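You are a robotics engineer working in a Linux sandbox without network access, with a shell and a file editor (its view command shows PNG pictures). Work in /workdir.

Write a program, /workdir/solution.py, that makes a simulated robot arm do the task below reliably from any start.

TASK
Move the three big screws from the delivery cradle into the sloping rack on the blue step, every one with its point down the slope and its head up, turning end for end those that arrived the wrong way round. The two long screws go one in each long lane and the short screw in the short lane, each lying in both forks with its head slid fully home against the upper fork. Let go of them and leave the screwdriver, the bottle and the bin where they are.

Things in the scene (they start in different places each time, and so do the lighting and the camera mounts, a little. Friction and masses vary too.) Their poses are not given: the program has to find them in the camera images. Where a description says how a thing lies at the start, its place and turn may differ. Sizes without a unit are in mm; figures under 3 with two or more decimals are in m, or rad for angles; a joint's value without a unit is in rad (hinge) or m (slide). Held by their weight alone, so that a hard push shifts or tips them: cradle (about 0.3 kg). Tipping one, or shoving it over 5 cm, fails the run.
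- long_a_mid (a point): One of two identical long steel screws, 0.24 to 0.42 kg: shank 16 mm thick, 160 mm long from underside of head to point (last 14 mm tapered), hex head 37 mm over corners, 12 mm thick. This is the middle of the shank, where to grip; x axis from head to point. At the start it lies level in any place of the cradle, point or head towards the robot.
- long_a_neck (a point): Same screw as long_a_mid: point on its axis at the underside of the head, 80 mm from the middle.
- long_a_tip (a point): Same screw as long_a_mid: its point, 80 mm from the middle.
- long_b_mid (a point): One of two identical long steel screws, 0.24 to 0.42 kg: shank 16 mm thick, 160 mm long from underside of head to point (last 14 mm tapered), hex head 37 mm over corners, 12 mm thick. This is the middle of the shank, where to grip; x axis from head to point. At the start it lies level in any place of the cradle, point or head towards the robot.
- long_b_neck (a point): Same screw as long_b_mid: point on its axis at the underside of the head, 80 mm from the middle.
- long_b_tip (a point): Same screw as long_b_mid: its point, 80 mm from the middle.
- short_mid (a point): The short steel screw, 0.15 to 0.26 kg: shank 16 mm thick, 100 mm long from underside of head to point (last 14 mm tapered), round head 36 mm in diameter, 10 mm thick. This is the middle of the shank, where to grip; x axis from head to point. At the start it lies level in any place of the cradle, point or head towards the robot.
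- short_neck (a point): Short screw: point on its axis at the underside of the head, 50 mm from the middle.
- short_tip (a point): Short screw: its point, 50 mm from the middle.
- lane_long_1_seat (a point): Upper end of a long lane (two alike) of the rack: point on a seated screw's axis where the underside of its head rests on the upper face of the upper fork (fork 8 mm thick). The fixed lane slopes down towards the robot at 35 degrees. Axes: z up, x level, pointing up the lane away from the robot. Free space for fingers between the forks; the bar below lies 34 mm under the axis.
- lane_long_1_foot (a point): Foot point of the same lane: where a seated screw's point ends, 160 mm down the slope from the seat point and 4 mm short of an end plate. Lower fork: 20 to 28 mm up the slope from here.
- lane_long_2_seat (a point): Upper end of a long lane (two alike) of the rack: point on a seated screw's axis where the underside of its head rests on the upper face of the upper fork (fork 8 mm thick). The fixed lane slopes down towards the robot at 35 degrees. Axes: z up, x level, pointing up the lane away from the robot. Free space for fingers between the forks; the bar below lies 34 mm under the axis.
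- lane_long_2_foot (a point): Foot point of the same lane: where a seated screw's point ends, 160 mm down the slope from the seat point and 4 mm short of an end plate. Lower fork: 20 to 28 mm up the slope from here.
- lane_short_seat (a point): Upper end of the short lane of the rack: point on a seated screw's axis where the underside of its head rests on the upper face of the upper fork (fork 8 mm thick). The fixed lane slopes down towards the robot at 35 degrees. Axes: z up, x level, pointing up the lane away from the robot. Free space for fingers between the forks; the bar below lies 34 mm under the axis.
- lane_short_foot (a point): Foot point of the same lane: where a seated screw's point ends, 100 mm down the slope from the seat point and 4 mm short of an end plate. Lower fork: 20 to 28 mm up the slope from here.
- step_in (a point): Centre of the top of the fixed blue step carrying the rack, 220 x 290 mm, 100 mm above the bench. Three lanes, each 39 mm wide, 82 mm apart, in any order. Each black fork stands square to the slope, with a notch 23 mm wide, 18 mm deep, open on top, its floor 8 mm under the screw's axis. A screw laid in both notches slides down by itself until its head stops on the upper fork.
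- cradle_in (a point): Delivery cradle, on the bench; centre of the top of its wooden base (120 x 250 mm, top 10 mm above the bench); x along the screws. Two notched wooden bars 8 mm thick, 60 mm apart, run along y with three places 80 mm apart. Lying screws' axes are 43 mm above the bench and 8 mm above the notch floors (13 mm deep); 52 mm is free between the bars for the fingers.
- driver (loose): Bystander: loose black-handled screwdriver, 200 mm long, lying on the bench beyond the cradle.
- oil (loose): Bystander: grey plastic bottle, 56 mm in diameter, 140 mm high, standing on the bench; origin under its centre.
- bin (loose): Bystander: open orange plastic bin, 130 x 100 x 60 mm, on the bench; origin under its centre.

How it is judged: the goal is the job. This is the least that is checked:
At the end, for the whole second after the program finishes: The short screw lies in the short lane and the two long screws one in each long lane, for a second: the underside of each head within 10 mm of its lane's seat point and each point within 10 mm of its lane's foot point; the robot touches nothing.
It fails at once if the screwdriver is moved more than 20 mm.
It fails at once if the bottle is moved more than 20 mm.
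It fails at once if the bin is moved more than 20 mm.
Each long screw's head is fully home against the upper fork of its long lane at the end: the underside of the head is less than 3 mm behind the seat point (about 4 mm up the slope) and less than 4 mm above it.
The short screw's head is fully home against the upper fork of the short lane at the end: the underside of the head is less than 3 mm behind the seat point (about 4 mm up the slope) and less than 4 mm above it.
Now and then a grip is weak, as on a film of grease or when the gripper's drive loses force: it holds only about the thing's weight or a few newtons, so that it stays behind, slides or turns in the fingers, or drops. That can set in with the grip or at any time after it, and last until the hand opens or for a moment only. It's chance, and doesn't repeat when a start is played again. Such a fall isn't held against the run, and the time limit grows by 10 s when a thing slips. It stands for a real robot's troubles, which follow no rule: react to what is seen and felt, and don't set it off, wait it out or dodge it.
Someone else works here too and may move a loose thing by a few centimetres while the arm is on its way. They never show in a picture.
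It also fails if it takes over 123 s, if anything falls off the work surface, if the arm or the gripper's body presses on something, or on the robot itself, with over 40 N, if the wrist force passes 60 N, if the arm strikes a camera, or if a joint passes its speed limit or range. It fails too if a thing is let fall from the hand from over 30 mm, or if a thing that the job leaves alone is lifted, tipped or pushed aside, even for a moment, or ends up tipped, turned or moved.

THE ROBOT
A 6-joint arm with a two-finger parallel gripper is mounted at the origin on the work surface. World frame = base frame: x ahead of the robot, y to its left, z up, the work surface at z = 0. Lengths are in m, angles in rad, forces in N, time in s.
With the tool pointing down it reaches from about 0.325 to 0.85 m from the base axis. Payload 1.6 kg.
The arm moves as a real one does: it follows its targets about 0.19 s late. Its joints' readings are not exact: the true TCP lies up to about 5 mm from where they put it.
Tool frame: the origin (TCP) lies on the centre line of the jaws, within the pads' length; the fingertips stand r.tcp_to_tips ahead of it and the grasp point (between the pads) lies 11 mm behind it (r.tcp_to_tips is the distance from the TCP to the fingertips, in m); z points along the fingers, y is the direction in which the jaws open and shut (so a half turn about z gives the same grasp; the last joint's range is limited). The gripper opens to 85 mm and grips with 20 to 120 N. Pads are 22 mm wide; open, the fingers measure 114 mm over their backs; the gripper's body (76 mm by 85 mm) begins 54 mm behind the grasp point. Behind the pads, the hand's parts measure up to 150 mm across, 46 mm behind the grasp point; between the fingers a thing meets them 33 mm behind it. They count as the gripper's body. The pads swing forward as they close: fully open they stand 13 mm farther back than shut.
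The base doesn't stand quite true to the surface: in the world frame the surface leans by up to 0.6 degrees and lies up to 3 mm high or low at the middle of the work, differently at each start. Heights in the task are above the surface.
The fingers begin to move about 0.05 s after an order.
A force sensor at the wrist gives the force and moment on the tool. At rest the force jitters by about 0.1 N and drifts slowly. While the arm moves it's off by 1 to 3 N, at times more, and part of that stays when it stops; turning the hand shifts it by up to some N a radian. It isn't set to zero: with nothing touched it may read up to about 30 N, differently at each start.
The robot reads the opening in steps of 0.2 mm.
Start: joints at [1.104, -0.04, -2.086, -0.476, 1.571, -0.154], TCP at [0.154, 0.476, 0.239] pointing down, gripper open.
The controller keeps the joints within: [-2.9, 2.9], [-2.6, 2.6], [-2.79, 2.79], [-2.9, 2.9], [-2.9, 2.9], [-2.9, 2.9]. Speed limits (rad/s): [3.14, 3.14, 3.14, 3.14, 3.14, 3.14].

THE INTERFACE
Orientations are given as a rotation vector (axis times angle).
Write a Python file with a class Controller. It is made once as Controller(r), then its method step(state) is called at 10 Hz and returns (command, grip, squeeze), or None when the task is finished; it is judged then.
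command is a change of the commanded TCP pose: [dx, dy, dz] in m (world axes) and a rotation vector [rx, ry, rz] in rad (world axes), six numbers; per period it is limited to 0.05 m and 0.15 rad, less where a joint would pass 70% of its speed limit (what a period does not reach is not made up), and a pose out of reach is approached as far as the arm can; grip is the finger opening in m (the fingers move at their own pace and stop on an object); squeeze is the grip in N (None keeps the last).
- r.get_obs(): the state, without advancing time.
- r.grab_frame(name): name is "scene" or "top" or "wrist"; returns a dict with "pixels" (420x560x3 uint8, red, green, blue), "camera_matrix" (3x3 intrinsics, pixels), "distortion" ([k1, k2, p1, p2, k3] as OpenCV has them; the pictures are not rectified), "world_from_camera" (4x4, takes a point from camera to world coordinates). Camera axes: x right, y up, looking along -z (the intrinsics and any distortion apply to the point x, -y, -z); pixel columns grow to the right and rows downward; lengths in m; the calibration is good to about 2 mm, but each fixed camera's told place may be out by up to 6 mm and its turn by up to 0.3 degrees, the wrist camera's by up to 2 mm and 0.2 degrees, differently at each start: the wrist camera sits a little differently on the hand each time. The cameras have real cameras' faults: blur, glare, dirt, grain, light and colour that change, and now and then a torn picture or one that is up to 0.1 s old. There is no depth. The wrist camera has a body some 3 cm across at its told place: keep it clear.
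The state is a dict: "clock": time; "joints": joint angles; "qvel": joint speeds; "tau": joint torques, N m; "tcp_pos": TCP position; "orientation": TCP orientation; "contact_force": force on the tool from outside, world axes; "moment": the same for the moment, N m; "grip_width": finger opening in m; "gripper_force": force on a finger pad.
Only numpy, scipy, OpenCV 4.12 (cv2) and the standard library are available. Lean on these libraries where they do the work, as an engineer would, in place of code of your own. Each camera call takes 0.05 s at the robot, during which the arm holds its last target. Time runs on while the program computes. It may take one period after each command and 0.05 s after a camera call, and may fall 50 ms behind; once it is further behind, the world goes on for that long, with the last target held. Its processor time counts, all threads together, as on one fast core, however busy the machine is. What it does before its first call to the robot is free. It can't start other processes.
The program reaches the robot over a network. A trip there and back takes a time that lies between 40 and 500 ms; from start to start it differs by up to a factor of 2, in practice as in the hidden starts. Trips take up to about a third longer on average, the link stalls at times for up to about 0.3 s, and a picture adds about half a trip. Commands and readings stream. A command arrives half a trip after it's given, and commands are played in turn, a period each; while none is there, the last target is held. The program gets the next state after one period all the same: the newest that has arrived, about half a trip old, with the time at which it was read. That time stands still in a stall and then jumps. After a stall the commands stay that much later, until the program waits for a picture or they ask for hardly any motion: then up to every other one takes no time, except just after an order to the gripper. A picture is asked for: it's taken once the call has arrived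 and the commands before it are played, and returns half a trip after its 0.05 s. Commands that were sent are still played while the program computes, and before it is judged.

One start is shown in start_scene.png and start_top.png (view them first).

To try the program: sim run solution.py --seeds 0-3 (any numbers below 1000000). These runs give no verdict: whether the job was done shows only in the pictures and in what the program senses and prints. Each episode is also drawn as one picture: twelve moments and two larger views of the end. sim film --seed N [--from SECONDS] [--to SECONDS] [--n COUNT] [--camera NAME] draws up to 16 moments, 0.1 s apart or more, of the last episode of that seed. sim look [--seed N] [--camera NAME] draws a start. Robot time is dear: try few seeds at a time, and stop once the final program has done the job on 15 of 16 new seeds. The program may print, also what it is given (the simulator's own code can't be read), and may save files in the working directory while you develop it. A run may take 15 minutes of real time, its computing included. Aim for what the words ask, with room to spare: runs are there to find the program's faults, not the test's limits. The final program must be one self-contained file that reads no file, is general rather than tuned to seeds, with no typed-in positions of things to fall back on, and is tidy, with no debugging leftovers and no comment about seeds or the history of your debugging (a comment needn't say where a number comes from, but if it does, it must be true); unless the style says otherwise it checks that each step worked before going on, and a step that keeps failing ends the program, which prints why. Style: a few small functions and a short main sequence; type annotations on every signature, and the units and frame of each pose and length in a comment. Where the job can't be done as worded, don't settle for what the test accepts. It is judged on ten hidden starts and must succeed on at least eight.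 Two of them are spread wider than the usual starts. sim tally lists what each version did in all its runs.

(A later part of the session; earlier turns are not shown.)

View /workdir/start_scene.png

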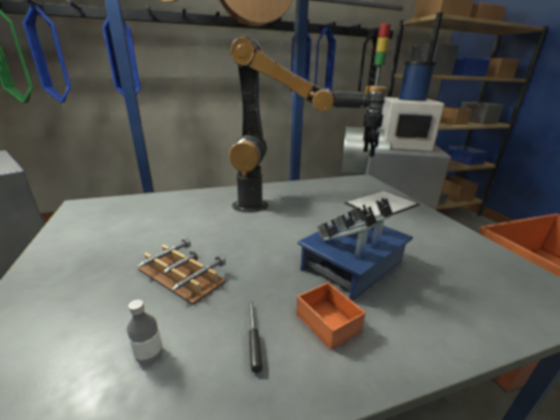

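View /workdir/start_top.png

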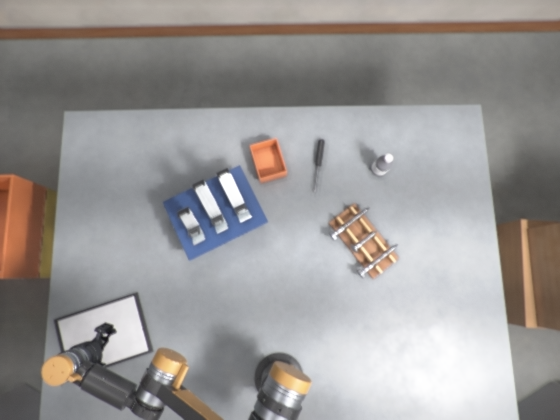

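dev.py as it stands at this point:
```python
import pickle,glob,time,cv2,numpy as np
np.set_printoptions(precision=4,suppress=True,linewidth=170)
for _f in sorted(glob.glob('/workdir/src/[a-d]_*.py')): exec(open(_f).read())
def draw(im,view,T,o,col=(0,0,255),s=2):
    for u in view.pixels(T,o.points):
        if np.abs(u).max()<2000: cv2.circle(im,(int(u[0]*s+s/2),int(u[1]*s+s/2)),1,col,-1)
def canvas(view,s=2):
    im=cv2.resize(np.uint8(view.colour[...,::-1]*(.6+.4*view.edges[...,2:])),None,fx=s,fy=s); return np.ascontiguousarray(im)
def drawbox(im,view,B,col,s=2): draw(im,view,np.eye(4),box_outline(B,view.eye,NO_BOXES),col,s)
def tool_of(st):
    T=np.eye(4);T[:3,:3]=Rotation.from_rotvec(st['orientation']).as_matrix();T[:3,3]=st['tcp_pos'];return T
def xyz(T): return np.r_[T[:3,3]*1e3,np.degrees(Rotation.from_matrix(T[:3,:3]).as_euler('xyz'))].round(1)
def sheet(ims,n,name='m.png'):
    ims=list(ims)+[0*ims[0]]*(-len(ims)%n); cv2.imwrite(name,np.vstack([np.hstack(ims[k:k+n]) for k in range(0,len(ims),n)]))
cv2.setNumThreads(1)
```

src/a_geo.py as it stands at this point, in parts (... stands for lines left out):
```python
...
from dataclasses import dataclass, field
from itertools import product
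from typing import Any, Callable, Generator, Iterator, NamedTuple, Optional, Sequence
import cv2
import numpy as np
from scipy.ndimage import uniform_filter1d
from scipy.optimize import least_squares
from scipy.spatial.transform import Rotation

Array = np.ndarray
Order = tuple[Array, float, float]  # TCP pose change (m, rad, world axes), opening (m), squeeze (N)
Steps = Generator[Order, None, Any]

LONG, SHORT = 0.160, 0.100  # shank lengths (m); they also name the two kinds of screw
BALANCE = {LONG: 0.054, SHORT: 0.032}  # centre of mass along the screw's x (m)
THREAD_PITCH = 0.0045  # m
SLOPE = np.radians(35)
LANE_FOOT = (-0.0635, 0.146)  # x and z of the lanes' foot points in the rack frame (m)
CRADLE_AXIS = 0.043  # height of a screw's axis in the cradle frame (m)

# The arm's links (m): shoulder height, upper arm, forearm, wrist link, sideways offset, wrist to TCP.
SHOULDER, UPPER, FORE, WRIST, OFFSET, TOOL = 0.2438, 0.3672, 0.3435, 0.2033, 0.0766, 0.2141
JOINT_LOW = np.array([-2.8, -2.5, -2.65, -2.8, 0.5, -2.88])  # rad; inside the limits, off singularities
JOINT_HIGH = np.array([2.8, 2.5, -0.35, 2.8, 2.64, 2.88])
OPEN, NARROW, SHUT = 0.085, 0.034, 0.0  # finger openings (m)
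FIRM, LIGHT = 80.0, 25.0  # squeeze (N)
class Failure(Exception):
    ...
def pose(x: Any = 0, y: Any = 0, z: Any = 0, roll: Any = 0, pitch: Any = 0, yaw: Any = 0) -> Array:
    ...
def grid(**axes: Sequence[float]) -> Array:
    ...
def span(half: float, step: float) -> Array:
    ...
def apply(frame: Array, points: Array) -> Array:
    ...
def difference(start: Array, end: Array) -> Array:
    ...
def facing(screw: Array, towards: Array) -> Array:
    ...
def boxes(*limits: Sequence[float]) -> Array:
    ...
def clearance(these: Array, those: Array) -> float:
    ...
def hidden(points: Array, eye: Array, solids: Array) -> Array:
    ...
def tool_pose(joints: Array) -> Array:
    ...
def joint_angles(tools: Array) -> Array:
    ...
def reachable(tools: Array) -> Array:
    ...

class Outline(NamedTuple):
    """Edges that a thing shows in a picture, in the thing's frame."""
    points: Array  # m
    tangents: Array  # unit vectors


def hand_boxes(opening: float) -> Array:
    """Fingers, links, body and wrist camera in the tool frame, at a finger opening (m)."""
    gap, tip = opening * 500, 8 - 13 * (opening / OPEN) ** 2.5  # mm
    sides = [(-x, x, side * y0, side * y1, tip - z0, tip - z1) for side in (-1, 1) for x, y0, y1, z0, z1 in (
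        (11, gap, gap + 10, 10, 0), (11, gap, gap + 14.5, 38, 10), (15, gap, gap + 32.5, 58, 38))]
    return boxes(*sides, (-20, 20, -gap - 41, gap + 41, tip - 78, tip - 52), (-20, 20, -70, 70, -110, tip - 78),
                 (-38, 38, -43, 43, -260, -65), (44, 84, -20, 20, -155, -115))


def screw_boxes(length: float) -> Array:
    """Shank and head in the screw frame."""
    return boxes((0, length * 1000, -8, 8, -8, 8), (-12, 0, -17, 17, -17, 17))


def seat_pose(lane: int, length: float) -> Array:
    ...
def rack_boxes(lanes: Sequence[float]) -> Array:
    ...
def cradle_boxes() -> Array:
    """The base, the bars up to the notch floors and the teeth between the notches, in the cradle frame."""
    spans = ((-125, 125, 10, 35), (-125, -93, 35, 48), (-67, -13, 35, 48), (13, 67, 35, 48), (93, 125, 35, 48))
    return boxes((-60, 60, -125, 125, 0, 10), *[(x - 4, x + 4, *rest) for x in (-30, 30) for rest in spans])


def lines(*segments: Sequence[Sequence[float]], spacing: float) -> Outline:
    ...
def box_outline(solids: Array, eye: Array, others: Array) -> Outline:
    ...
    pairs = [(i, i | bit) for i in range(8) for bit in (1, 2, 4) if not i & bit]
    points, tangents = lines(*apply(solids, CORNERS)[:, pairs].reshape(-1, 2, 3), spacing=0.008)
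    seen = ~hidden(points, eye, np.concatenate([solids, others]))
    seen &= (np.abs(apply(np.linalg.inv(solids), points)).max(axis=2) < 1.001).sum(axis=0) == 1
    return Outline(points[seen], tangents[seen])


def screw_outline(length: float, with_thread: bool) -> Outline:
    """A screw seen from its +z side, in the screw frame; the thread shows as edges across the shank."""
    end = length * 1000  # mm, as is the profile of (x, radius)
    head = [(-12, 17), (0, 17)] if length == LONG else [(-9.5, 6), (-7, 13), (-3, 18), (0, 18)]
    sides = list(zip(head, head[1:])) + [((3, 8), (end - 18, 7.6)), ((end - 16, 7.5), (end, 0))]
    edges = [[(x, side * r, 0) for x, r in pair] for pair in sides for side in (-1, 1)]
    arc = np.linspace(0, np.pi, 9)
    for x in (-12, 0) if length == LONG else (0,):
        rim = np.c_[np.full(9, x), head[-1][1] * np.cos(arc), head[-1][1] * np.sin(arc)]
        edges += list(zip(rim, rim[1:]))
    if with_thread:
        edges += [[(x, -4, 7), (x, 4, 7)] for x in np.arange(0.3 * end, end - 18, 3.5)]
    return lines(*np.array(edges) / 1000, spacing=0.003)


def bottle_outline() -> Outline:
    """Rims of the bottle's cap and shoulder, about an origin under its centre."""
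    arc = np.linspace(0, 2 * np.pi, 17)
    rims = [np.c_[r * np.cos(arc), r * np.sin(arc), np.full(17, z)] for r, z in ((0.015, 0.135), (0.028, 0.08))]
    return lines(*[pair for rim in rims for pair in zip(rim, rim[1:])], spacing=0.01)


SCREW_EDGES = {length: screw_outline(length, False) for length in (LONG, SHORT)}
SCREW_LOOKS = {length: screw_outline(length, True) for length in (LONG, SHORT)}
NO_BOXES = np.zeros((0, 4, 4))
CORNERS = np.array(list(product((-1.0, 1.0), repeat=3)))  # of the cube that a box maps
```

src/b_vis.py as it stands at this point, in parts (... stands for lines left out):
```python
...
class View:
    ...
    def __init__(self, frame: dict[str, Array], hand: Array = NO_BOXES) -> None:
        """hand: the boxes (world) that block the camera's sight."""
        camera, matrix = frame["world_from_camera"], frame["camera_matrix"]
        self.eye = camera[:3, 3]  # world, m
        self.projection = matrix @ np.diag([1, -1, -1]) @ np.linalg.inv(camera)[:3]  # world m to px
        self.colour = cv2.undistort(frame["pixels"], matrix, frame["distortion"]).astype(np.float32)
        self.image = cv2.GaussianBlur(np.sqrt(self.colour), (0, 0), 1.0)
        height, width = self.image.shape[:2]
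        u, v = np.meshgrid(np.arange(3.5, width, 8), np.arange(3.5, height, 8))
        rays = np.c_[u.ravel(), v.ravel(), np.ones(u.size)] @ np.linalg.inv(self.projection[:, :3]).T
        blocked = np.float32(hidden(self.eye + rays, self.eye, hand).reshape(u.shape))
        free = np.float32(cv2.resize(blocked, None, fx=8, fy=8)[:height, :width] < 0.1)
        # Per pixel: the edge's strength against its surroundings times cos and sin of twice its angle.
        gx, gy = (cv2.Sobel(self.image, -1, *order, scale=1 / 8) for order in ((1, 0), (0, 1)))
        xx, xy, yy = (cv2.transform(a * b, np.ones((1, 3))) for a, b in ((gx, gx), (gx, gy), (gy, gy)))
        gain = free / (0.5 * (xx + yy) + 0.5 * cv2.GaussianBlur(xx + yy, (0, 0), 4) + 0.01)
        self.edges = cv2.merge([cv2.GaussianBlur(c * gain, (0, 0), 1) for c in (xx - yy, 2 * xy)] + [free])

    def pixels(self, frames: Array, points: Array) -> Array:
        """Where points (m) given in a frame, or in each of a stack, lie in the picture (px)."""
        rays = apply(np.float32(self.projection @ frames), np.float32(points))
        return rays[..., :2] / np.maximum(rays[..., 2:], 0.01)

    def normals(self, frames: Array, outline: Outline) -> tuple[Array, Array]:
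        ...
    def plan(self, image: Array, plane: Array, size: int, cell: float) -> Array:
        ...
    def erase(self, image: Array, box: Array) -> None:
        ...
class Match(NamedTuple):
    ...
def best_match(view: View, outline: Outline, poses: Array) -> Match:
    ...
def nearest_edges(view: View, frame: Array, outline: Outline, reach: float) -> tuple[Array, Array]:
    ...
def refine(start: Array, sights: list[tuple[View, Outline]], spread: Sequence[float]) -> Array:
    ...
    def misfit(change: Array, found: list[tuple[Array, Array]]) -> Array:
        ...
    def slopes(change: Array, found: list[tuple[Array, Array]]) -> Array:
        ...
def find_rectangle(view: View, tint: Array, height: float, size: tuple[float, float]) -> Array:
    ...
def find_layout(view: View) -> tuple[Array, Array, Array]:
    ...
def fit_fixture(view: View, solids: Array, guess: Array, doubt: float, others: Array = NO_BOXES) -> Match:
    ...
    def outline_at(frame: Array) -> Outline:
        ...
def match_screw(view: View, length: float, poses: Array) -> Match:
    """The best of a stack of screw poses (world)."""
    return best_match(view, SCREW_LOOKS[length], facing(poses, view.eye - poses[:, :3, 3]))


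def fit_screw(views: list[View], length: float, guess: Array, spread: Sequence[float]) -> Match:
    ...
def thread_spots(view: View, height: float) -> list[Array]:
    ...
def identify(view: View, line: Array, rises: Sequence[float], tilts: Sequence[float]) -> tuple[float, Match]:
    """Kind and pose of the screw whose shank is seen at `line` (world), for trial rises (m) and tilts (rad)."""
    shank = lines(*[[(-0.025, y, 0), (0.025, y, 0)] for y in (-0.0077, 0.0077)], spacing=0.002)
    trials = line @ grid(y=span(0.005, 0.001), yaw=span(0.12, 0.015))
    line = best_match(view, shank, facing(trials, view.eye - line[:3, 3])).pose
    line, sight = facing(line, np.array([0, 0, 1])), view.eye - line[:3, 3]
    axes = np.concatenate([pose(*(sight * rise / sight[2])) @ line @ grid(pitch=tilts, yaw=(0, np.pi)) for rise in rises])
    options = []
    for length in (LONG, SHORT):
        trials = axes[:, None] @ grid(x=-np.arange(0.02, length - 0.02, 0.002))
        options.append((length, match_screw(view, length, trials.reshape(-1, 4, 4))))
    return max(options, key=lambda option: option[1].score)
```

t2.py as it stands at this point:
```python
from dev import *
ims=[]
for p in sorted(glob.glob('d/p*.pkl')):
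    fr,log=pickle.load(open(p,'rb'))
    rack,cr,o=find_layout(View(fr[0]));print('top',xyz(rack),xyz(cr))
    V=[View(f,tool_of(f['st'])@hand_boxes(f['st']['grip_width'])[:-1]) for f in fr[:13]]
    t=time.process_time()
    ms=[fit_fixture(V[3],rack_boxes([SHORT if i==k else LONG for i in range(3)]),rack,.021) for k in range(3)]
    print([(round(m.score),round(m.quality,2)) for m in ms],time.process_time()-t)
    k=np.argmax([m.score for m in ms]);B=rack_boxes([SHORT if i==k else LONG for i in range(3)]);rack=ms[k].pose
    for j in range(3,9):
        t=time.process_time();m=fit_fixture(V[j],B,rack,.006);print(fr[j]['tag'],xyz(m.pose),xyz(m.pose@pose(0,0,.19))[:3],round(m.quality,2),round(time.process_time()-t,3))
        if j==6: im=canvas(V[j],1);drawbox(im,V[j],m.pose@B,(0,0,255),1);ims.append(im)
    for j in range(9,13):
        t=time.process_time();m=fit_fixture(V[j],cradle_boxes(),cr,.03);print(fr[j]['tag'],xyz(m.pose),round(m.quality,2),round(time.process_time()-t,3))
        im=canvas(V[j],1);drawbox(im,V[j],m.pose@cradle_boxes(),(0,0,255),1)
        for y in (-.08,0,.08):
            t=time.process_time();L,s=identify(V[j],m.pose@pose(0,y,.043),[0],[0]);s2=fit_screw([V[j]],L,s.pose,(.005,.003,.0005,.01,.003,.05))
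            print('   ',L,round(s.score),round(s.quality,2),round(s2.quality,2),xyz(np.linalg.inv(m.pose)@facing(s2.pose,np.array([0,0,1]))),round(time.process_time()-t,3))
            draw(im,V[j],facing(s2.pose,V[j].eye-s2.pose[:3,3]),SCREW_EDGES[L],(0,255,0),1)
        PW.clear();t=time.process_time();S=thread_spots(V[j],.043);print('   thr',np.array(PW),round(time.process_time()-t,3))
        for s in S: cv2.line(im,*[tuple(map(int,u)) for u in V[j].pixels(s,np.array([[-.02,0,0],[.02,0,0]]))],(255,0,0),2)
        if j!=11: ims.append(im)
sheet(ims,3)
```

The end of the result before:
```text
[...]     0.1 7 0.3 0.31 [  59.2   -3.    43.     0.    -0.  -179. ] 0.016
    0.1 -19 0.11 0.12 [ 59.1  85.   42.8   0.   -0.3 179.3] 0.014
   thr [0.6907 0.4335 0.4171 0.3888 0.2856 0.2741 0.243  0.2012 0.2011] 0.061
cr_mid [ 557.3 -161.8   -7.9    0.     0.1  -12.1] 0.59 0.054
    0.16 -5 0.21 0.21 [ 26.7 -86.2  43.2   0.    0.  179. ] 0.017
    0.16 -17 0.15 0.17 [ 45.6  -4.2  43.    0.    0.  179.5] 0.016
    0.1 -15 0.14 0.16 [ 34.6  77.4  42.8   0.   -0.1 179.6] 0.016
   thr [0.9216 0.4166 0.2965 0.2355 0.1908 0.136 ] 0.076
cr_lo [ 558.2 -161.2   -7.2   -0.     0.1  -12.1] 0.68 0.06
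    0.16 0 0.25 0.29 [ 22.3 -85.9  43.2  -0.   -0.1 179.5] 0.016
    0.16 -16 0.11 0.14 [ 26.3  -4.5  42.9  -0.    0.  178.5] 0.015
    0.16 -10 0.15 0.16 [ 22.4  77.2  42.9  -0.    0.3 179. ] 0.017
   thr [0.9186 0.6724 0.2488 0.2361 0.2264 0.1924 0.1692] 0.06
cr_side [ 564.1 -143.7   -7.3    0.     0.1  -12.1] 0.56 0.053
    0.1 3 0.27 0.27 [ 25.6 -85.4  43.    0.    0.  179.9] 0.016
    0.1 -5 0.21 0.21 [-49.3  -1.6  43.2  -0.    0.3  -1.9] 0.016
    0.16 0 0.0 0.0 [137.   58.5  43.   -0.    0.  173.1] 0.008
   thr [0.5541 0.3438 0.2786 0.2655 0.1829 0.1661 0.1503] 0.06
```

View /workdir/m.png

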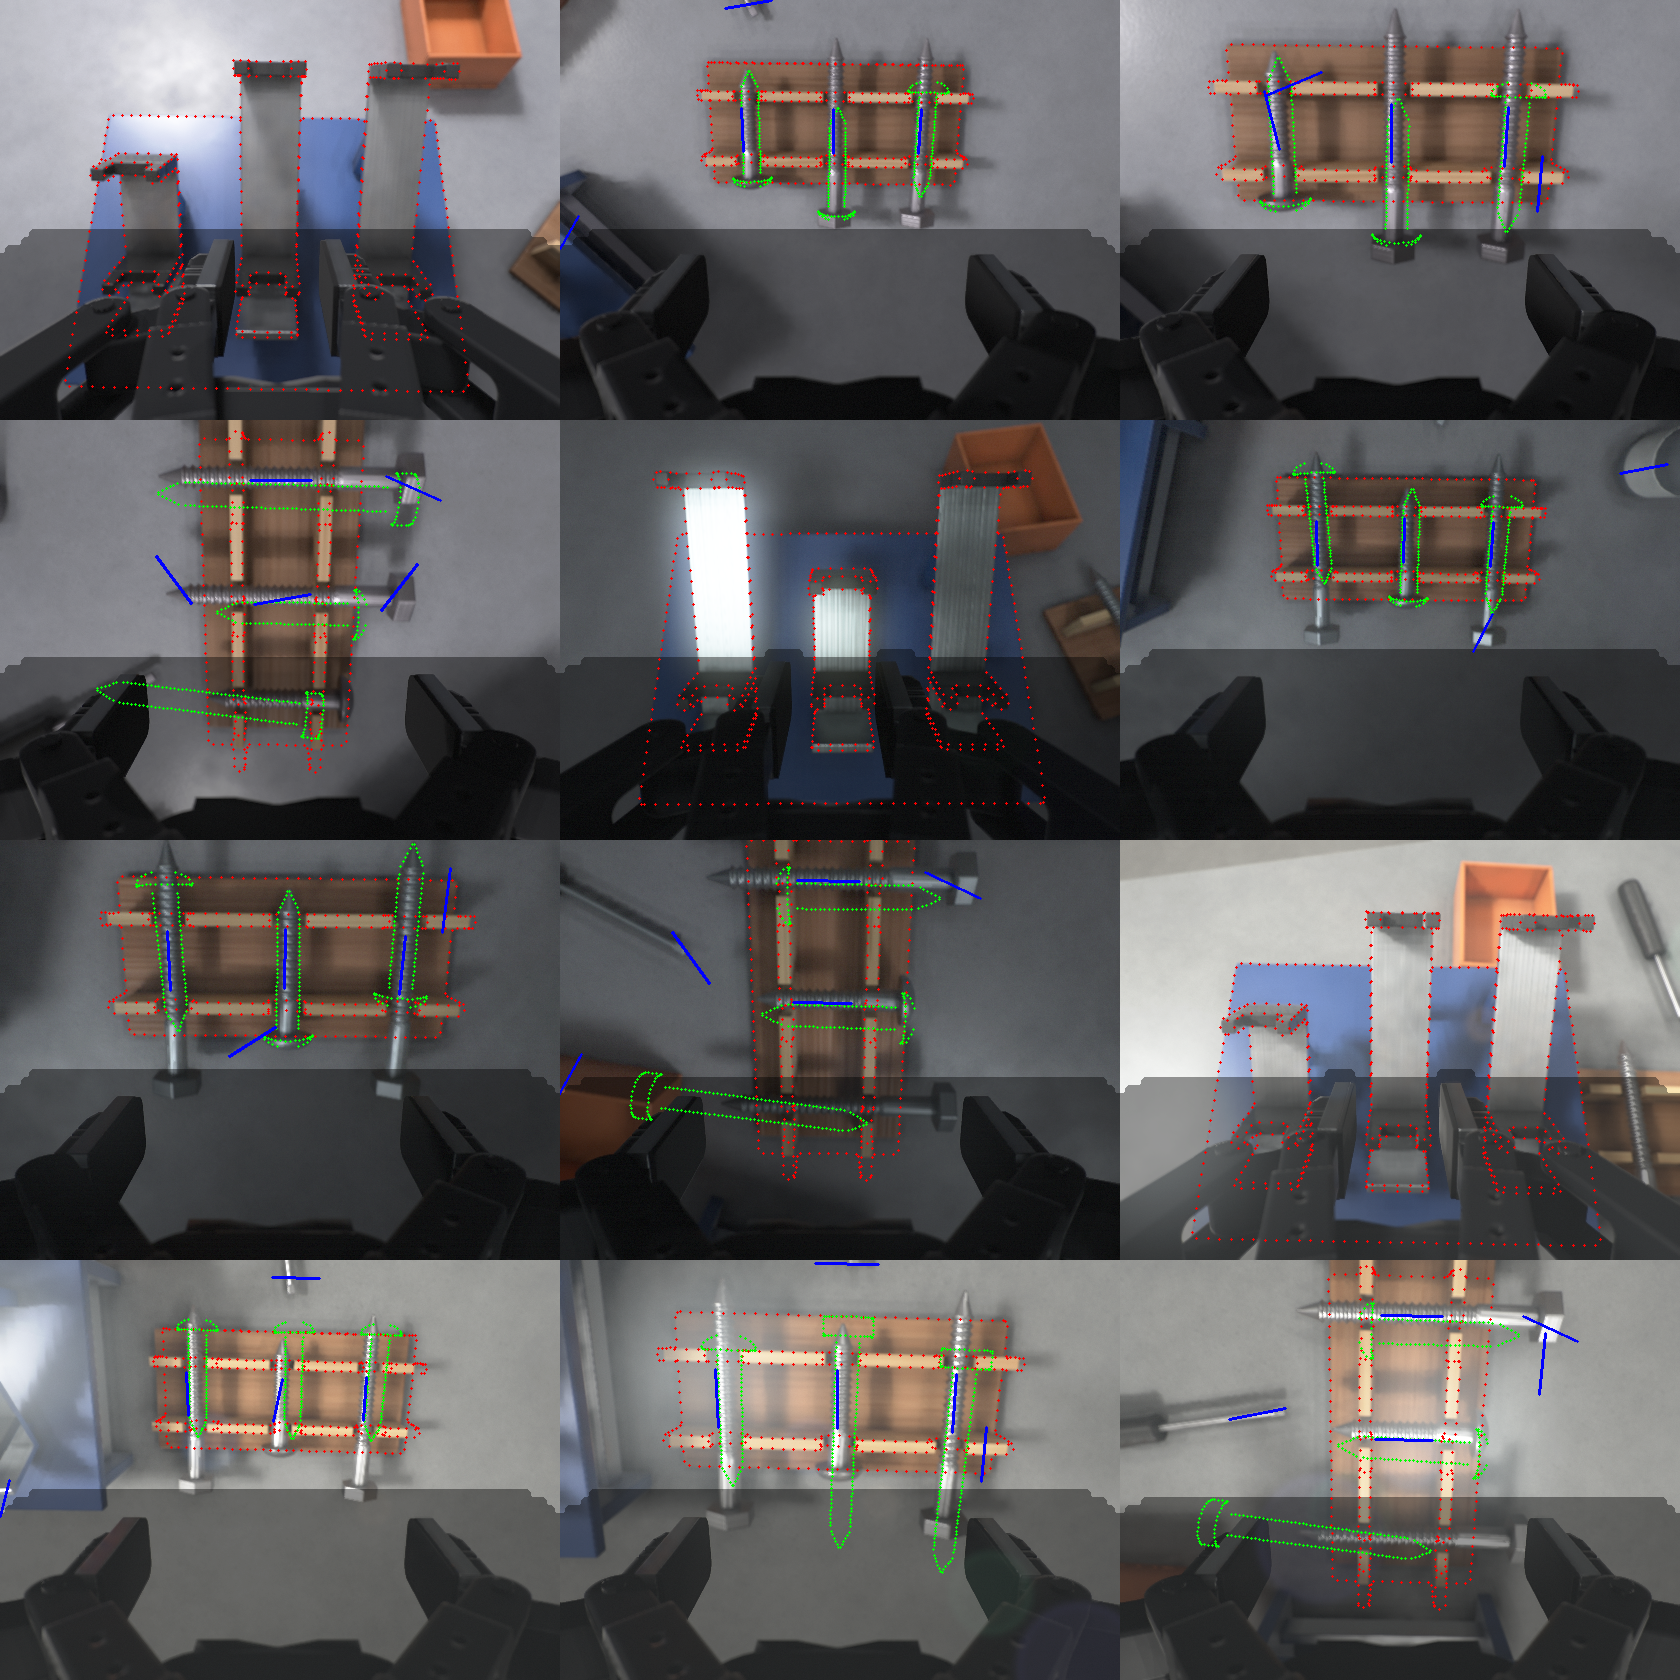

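```bash
cd /workdir; cat > t3.py <<'E'
from dev import *
ims=[]
for p in sorted(glob.glob('d/p*.pkl')):
    fr,log=pickle.load(open(p,'rb'))
    rack,cr,o=find_layout(View(fr[0]))
    v=View(fr[10]);m=fit_fixture(v,cradle_boxes(),cr,.03)
    for y in (-.08,0,.08):
        T=m.pose@pose(0,y,.043);T=facing(T,v.eye-T[:3,3])
        im=np.uint8(v.plan(v.colour,T,880,.00025)[330:550,:,::-1]).copy()
        for k in range(0,880,40): cv2.line(im,(k,0),(k,8 if k!=440 else 20),(0,0,255))
        for k in (110-32,110+32,110-72,110+72): cv2.line(im,(0,k),(15,k),(0,0,255))
        ims.append(im)
        g=v.plan(v.colour,T,880,.00025)[425:455,380:640].mean((0,2));g-=g.mean();F=np.abs(np.fft.rfft(g*np.hanning(260),8192));k=F[200:].argmax()+200;print(8192/k*.25)
    ims.append(np.uint8(cv2.resize(v.plan(v.colour,m.pose@pose(z=.048,yaw=np.pi/2),880,.0003)[300:580,:,::-1],(880,220))))
sheet(ims,2)
E
python3 t3.py
```

View /workdir/m.png

```text
5.535135135135135
5.565217391304348
2.797814207650273
5.580381471389646
5.626373626373627
5.580381471389646
5.5501355013550135
2.790190735694823
2.782608695652174
```

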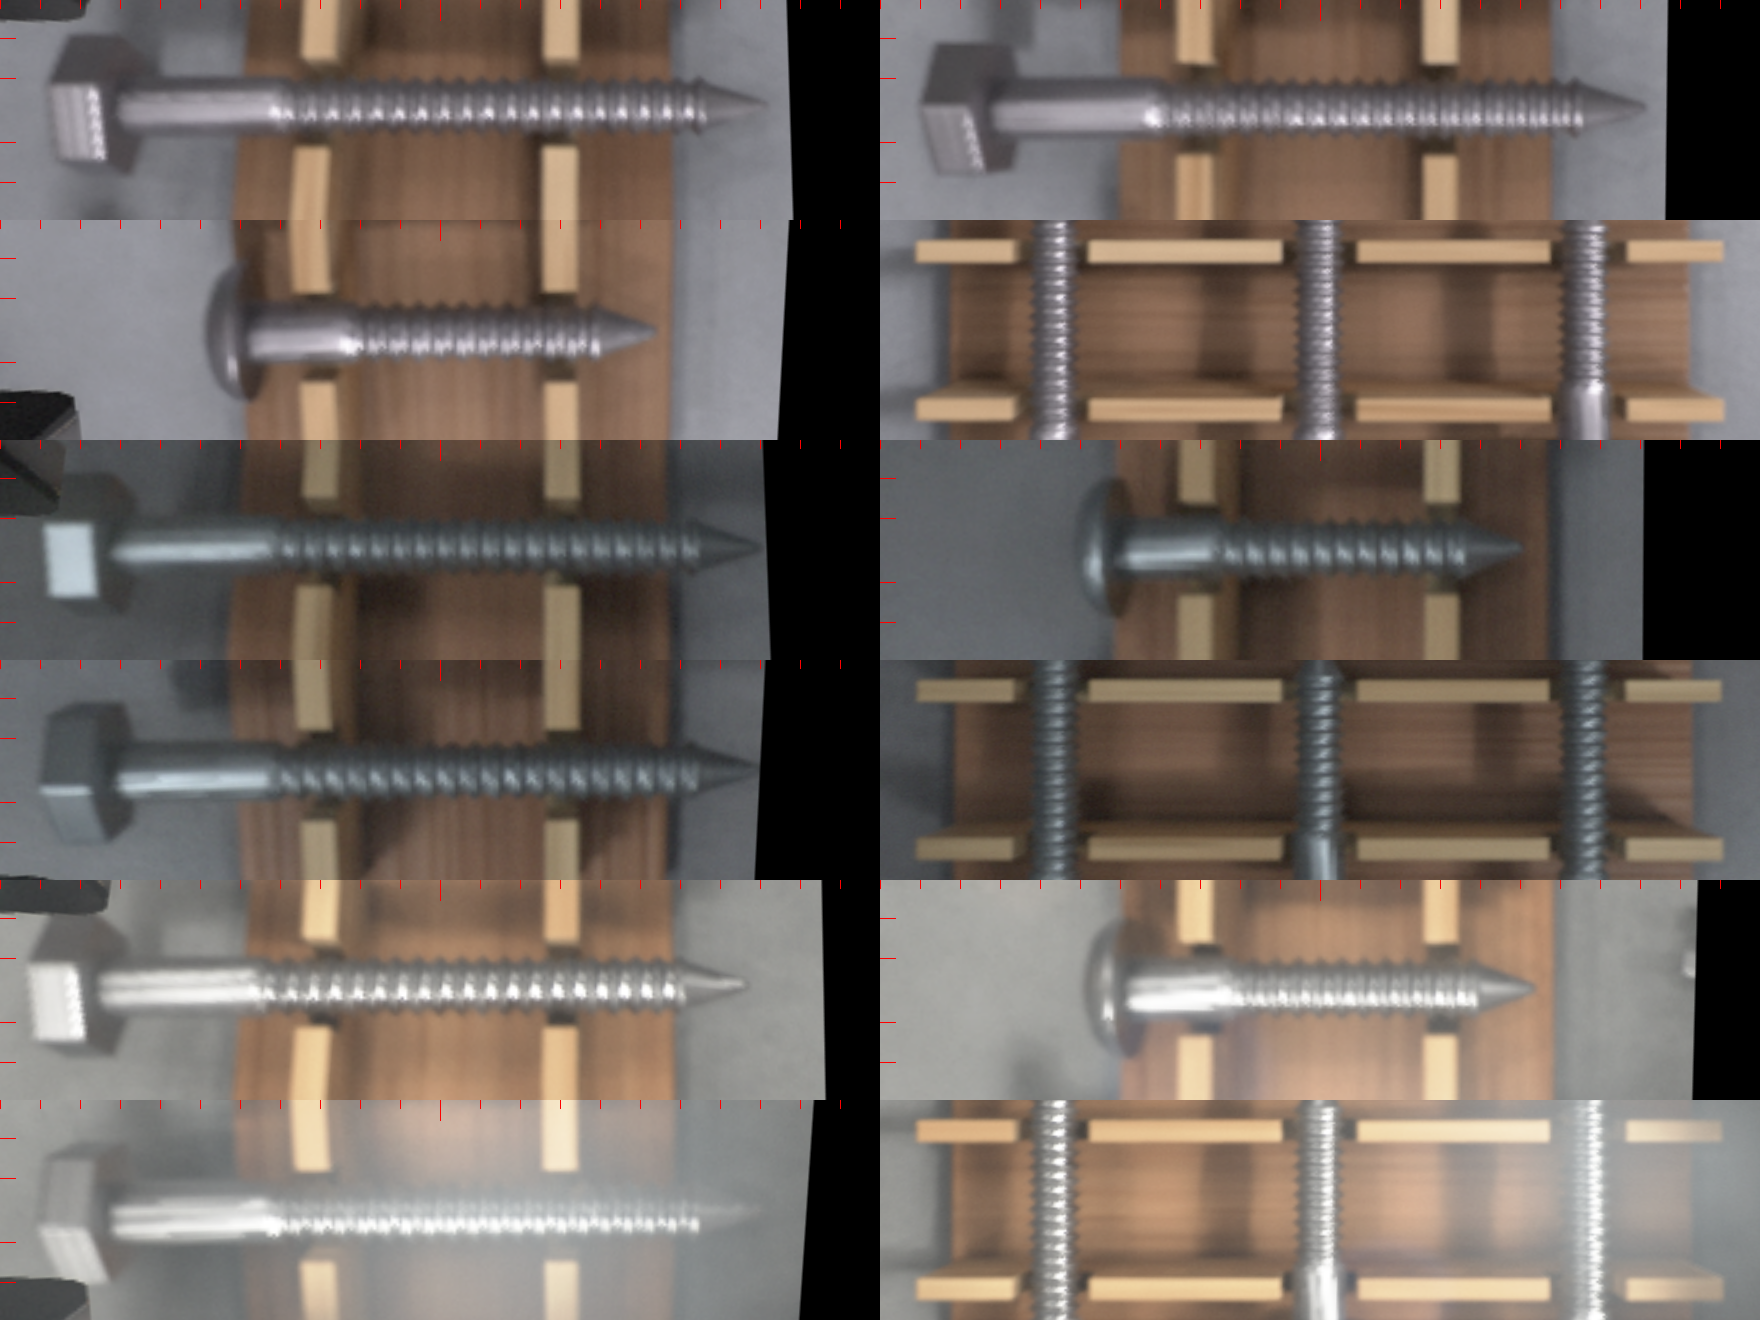

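```bash
cd /workdir; python3 - <<'E'
s=open('src/a_geo.py').read()
s=s.replace("THREAD_PITCH = 0.0045","THREAD_PITCH = 0.0055")
s=s.replace("((-125, 125, 10, 35), (-125, -93, 35, 48), (-67, -13, 35, 48), (13, 67, 35, 48), (93, 125, 35, 48))","((-121, 121, 10, 35), (-121, -91, 35, 48), (-69, -11, 35, 48), (11, 69, 35, 48), (91, 121, 35, 48))")
a=s.index("def hand_boxes");b=s.index("def screw_boxes")
s=s[:a]+'''def finger_boxes(opening: float) -> Array:
    """The two fingers and their links in the tool frame, at a finger opening (m)."""
    gap, tip = opening * 500, 8 - 13 * (opening / OPEN) ** 2.5  # mm
    parts = ((11, 10, 10, 0), (11, 14.5, 38, 10), (15, 32.5, 58, 38), (20, 41, 78, 52))  # half width, thickness, back
    return boxes(*[(-x, x, side * gap, side * (gap + y), tip - z0, tip - z1)
                   for x, y, z0, z1 in parts for side in (-1, 1)])


def hand_boxes(opening: float) -> Array:
    """Fingers, palm, knuckles, body and wrist camera in the tool frame, at a finger opening (m)."""
    return np.concatenate([finger_boxes(opening), boxes(
        (-20, 20, -25, 25, -70, -44), (-20, 20, -70, 70, -110, -70), (-38, 38, -43, 43, -260, -65),
        (44, 84, -20, 20, -155, -115))])


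'''+s[b:]
a=s.index("def screw_outline");b=s.index("def bottle_outline")
s=s[:a]+'''def screw_outline(length: float) -> Outline:
    """A screw seen from its +z side, in the screw frame."""
    end = length * 1000  # mm, as is the profile of (x, radius)
    head = [(-12, 17), (0, 17)] if length == LONG else [(-10, 0), (-9, 7), (-6.5, 13), (-2.5, 17.5), (0, 18)]
    sides = [*zip(head, head[1:]), ((3, 7.4), (end / 4, 7.4)), ((end / 4, 6.8), (end - 16, 6.8)),
             ((end - 14, 7), (end + 1, 0))]
    edges = [[(x, side * r, 0) for x, r in pair] for pair in sides for side in (-1, 1)]
    arc = np.linspace(0, np.pi, 9)
    for x in (-12, 0) if length == LONG else (0,):
        rim = np.c_[np.full(9, x), head[-1][1] * np.cos(arc), head[-1][1] * np.sin(arc)]
        edges += list(zip(rim, rim[1:]))
    return lines(*np.array(edges) / 1000, spacing=0.003)


'''+s[b:]
s=s.replace('''SCREW_EDGES = {length: screw_outline(length, False) for length in (LONG, SHORT)}
SCREW_LOOKS = {length: screw_outline(length, True) for length in (LONG, SHORT)}
''','''SCREW_EDGES = {length: screw_outline(length) for length in (LONG, SHORT)}
''')
open('src/a_geo.py','w').write(s)
s=open('src/b_vis.py').read()
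a=s.index("        self.image = cv2.Gauss");b=s.index("    def pixels")
s=s[:a]+'''        height, width = self.colour.shape[:2]
        u, v = np.meshgrid(np.arange(1.5, width, 4), np.arange(1.5, height, 4))
        rays = np.c_[u.ravel(), v.ravel(), np.ones(u.size)] @ np.linalg.inv(self.projection[:, :3]).T
        blocked = np.float32(hidden(self.eye + rays, self.eye, hand).reshape(u.shape))
        self.free = np.float32(cv2.resize(blocked, None, fx=4, fy=4)[:height, :width] < 0.1)
        self.free[350:] = 0
        self.find_edges(1.0)

    def find_edges(self, blur: float) -> None:
        """Per pixel: the edge's strength against its surroundings times cos and sin of twice its angle."""
        self.image = cv2.GaussianBlur(np.sqrt(self.colour), (0, 0), blur)
        gx, gy = (cv2.Sobel(self.image, -1, *order, scale=blur / 8) for order in ((1, 0), (0, 1)))
        xx, xy, yy = (cv2.transform(a * b, np.ones((1, 3))) for a, b in ((gx, gx), (gx, gy), (gy, gy)))
        gain = self.free / (0.5 * (xx + yy) + 0.5 * cv2.GaussianBlur(xx + yy, (0, 0), 2 + 2 * blur) + 0.01)
        self.edges = cv2.merge([cv2.GaussianBlur(c * gain, (0, 0), 1) for c in (xx - yy, 2 * xy)] + [self.free])

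    def smoothed(self, point: Array) -> "View":
        """A copy blurred enough to hide the thread of a screw at a point (world, m)."""
        view = copy(self)
        view.find_edges(BL * 428 / np.linalg.norm(point - self.eye))
        return view

'''+s[b:]
s=s.replace("SCREW_LOOKS","SCREW_EDGES").replace("(-0.0077, 0.0077)","(-0.0068, 0.0068)")
s=s.replace('''    shank = lines(''','''    view = view.smoothed(line[:3, 3])
    shank = lines(''')
s=s.replace("PW=[]","PW=[];BL=.0012;from copy import copy")
open('src/b_vis.py','w').write(s)
E
cat > t2.py <<'E'
from dev import *
import dev,sys
ims=[]
for BL in (.0008,.0016,.0012):
 dev.BL=BL;ims=[];print('BL',BL)
 for p,truth in zip(sorted(glob.glob('d/p*.pkl')),((LONG,LONG,SHORT),(LONG,SHORT,LONG),(LONG,SHORT,LONG))):
    fr,log=pickle.load(open(p,'rb'))
    rack,cr,o=find_layout(View(fr[0]))
    V=[View(f,tool_of(f['st'])@finger_boxes(f['st']['grip_width'])) for f in fr[:13]]
    for j in range(9,13):
        t=time.process_time();m=fit_fixture(V[j],cradle_boxes(),cr,.03);print(fr[j]['tag'],xyz(m.pose),round(m.quality,2),end=' | ')
        im=canvas(V[j],1)
        for y,Lt in zip((-.08,0,.08),truth):
            t=time.process_time();L,s=identify(V[j],m.pose@pose(0,y,.043),[0],[0]);s2=fit_screw([V[j].smoothed(s.pose[:3,3])],L,s.pose,(.005,.003,.0005,.01,.003,.05))
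            print(L==Lt,round(s.score),round(s2.quality,2),xyz(np.linalg.inv(m.pose)@facing(s2.pose,np.array([0,0,1])))[[0,1,5]],end=' ')
            draw(im,V[j],facing(s2.pose,V[j].eye-s2.pose[:3,3]),SCREW_EDGES[L],(0,255,0),1)
        PW.clear();t=time.process_time();S=thread_spots(V[j],.043);print(np.array(PW).round(2) if BL==.0012 else '')
        for s in S: cv2.line(im,*[tuple(map(int,u)) for u in V[j].pixels(s,np.array([[-.02,0,0],[.02,0,0]]))],(255,0,0),2)
        ims.append(im)
sheet(ims,3)
E
export OMP_NUM_THREADS=1 OPENBLAS_NUM_THREADS=1; python3 t2.py
```

View /workdir/m.png

```text
BL 0.0008
cr_hi [ 548.7 -224.1   -8.8    0.    -0.   -22.8] 0.72 | True 39 0.52 [-78.3 -82.8  -0. ] True 54 0.62 [-79.5  -1.5  -0.4] True 39 0.66 [-47.6  79.2  -0.2] 
cr_mid [ 548.9 -224.1   -8.3    0.    -0.   -22.8] 0.76 | True 35 0.48 [-78.2 -83.4  -0.6] True 59 0.64 [-80.3  -0.8  -0.9] True 39 0.66 [-46.9  78.7   0.6] 
cr_lo [ 549.6 -224.    -7.9    0.    -0.   -22.8] 0.78 | True 18 0.47 [  94.   -78.8 -177.9] True 62 0.72 [-79.9   0.   -0.9] True 44 0.71 [-49.3  80.4  -0.6] 
cr_side [ 542.5 -245.    -6.8    0.    -0.   -22.8] 0.59 | False -15 0.11 [-24.9 -86.1   1.1] False -10 0.19 [-25.2   2.1  -0.2] True -12 0.16 [ 25.4  75.8 179.1] 
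cr_hi [ 576.1 -145.3   -6.1    0.     0.1   11.8] 0.7 | True 11 0.45 [-80.3 -82.8  -1. ] True 27 0.51 [-49.5  -2.6   0.8] True 32 0.5 [-80.7  79.7  -0.8] 
cr_mid [ 576.5 -145.1   -5.6    0.     0.3   11.8] 0.79 | True 32 0.49 [-80.5 -81.5   0.5] True 28 0.56 [-49.6  -0.7   0.2] True 47 0.59 [-80.7  80.   -0.2] 
cr_lo [ 577.1 -144.9   -5.1    0.1    0.3   11.7] 0.8 | True 23 0.45 [-80.7 -83.6   1.8] True 34 0.62 [-49.6  -0.7   0.4] True 20 0.52 [-81.5  79.9   0.1] 
cr_side [ 581.1 -144.7   -4.7   -0.     0.1   11.8] 0.71 | True 37 0.54 [-80.2 -80.6   0.3] True 25 0.47 [-49.8  -2.8   1.6] True 40 0.58 [-80.4  79.8   0. ] 
cr_hi [ 557.  -162.1   -8.6    0.     0.1  -12.1] 0.75 | True 48 0.58 [-83.7 -82.6  -0.5] True 39 0.65 [-49.3  -1.6  -0.6] True 62 0.68 [-80.5  79.8  -0.5] 
cr_mid [ 557.3 -161.9   -7.7    0.     0.1  -12.1] 0.76 | True 40 0.55 [-83.7 -83.9  -0.4] True 41 0.66 [-49.6  -1.4  -0.6] True 56 0.65 [-80.5  80.   -0.8] 
cr_lo [ 556.8 -167.2   -7.6    0.1    0.1  -12.2] 0.6 | True 38 0.53 [-83.5 -77.7  -0.5] True 41 0.67 [-49.8   4.5  -0.4] True 26 0.53 [-73.   76.2   0.6] 
cr_side [ 556.  -181.6   -6.6    0.     0.1  -12.2] 0.61 | False 5 0.31 [  25.7  -85.8 -179.8] False -11 0.18 [-24.1   1.3   2.8] False 8 0.33 [  25.5   77.5 -179.2] 
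BL 0.0016
cr_hi [ 548.7 -224.1   -8.8    0.    -0.   -22.8] 0.72 | True 57 0.64 [-78.2 -82.8  -0.1] True 67 0.71 [-79.5  -1.6  -0.1] True 47 0.73 [-48.2  79.1  -0.1] 
cr_mid [ 548.9 -224.1   -8.3    0.    -0.   -22.8] 0.76 | True 55 0.59 [-78.1 -83.7  -0.2] True 76 0.78 [-80.   -1.3  -0.4] True 49 0.78 [-49.4  79.5  -0.4] 
cr_lo [ 549.6 -224.    -7.9    0.    -0.   -22.8] 0.78 | True 55 0.66 [-78.3 -82.4  -0.7] True 82 0.86 [-79.9  -0.6  -0.5] True 62 0.89 [-49.3  80.4  -0.6] 
cr_side [ 542.5 -245.    -6.8    0.    -0.   -22.8] 0.59 | False -15 0.08 [ 24.9 -86.6 178.5] False -7 0.17 [  25.     2.4 -179.6] True -9 0.16 [ 25.2  76.1 179.5] 
cr_hi [ 576.1 -145.3   -6.1    0.     0.1   11.8] 0.7 | True 30 0.56 [-80.2 -83.4  -0.5] True 36 0.59 [-49.3  -2.4  -0.5] True 54 0.63 [-80.6  79.2  -0.6] 
cr_mid [ 576.5 -145.1   -5.6    0.     0.3   11.8] 0.79 | True 34 0.47 [-80.9 -85.6   4. ] True 35 0.57 [-49.6  -2.4  -1. ] True 66 0.67 [-80.5  79.4  -0.6] 
cr_lo [ 577.1 -144.9   -5.1    0.1    0.3   11.7] 0.8 | True 28 0.46 [-79.8 -78.9  -3.5] True 39 0.62 [-49.9  -1.2  -1.5] True 45 0.77 [-108.2   79.1    0.3] 
cr_side [ 581.1 -144.7   -4.7   -0.     0.1   11.8] 0.71 | True 32 0.56 [-80.3 -82.5  -0.5] True 37 0.6 [-49.7  -2.    0.2] True 55 0.68 [-80.3  79.5  -0. ] 
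cr_hi [ 557.  -162.1   -8.6    0.     0.1  -12.1] 0.75 | True 67 0.7 [-83.7 -82.7  -0.6] True 49 0.75 [-49.2  -1.5  -0.7] True 73 0.76 [-80.5  79.6  -0.5] 
cr_mid [ 557.3 -161.9   -7.7    0.     0.1  -12.1] 0.76 | True 46 0.63 [-83.4 -83.4  -0.6] True 52 0.76 [-49.7  -1.9  -0.4] True 70 0.77 [-80.4  79.8  -0.7] 
cr_lo [ 556.8 -167.2   -7.6    0.1    0.1  -12.2] 0.6 | True 25 0.58 [122.1 -85.3 179.4] True 51 0.79 [-49.7   4.3  -0.3] True 33 0.6 [-72.5  76.    0.8] 
cr_side [ 556.  -181.6   -6.6    0.     0.1  -12.2] 0.61 | False 6 0.26 [  25.8  -85.7 -180. ] False -3 0.22 [-24.7   3.3   6.3] False 13 0.39 [ 25.6  76.8 180. ] 
BL 0.0012
cr_hi [ 548.7 -224.1   -8.8    0.    -0.   -22.8] 0.72 | True 49 0.59 [-78.3 -82.8  -0.2] True 62 0.68 [-79.4  -1.7  -0.2] True 44 0.71 [-47.8  79.1  -0.2] [0.58 0.43 0.41 0.39 0.37 0.36 0.33 0.32 0.31 0.3  0.29 0.25]
cr_mid [ 548.9 -224.1   -8.3    0.    -0.   -22.8] 0.76 | True 47 0.55 [-78.  -83.5  -0.4] True 69 0.73 [-80.2  -0.9  -0.7] True 46 0.74 [-49.3  79.3  -0.1] [0.75 0.52 0.49 0.44 0.42 0.36 0.35 0.32 0.22]
cr_lo [ 549.6 -224.    -7.9    0.    -0.   -22.8] 0.78 | True 38 0.57 [-78.3 -82.3   0.7] True 76 0.81 [-80.   -0.2  -0.7] True 56 0.82 [-49.4  80.4  -0.7] [0.88 0.52 0.49 0.38 0.37 0.36]
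cr_side [ 542.5 -245.    -6.8    0.    -0.   -22.8] 0.59 | False -15 0.09 [ 25.  -85.9 179.6] False -9 0.18 [-25.2   2.3  -0.4] True -10 0.16 [ 25.4  76.1 179.4] [0.68 0.45 0.43 0.4  0.39 0.37 0.28]
cr_hi [ 576.1 -145.3   -6.1    0.     0.1   11.8] 0.7 | True 23 0.5 [-80.3 -83.4  -0.7] True 30 0.54 [-49.3  -2.3  -0.9] True 47 0.57 [-80.5  79.4  -0.8] [0.67 0.52 0.5  0.48 0.34 0.32 0.31 0.31 0.29 0.28 0.23]
cr_mid [ 576.5 -145.1   -5.6    0.     0.3   11.8] 0.79 | True 36 0.53 [-80.9 -84.7   1.9] True 30 0.49 [-49.6  -2.5  -1. ] True 53 0.59 [-80.7  79.6  -0.7] [0.81 0.71 0.67 0.52 0.3  0.28 0.21 0.19]
cr_lo [ 577.1 -144.9   -5.1    0.1    0.3   11.7] 0.8 | True 19 0.39 [-79.7 -74.3  -6.1] True 33 0.54 [-50.   -1.3  -1.7] True 40 0.71 [  64.    79.6 -180. ] [0.82 0.82 0.77 0.48 0.31 0.27 0.21]
cr_side [ 581.1 -144.7   -4.7   -0.     0.1   11.8] 0.71 | True 45 0.6 [-80.2 -81.    0.4] True 30 0.53 [-49.7  -2.4   0.6] True 50 0.65 [-80.4  79.7  -0.1] [0.77 0.68 0.57 0.38 0.33 0.24 0.19]
cr_hi [ 557.  -162.1   -8.6    0.     0.1  -12.1] 0.75 | True 60 0.65 [-83.7 -82.6  -0.6] True 46 0.71 [-49.3  -1.7  -0.6] True 70 0.73 [-80.5  79.6  -0.6] [0.66 0.52 0.46 0.44 0.41 0.41 0.35 0.32 0.32 0.3  0.28 0.24]
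cr_mid [ 557.3 -161.9   -7.7    0.     0.1  -12.1] 0.76 | True 49 0.61 [-83.6 -83.7  -0.4] True 49 0.72 [-49.6  -2.   -0.3] True 66 0.73 [-80.4  79.9  -0.8] [0.93 0.42 0.41 0.34 0.33 0.26 0.23 0.23 0.23 0.19]
cr_lo [ 556.8 -167.2   -7.6    0.1    0.1  -12.2] 0.6 | True 49 0.6 [-83.6 -77.5  -0.5] True 49 0.75 [-49.6   4.2  -0.3] True 30 0.6 [-72.1  76.2   0.6] [0.96 0.72 0.38 0.33 0.3  0.25 0.2 ]
cr_side [ 556.  -181.6   -6.6    0.     0.1  -12.2] 0.61 | False 6 0.28 [  25.8  -85.7 -180. ] False -3 0.23 [-22.5   1.7   1.3] False 12 0.37 [  25.5   77.4 -179.3] [0.64 0.57 0.46 0.41 0.38 0.26 0.24 0.24 0.23 0.18]
```

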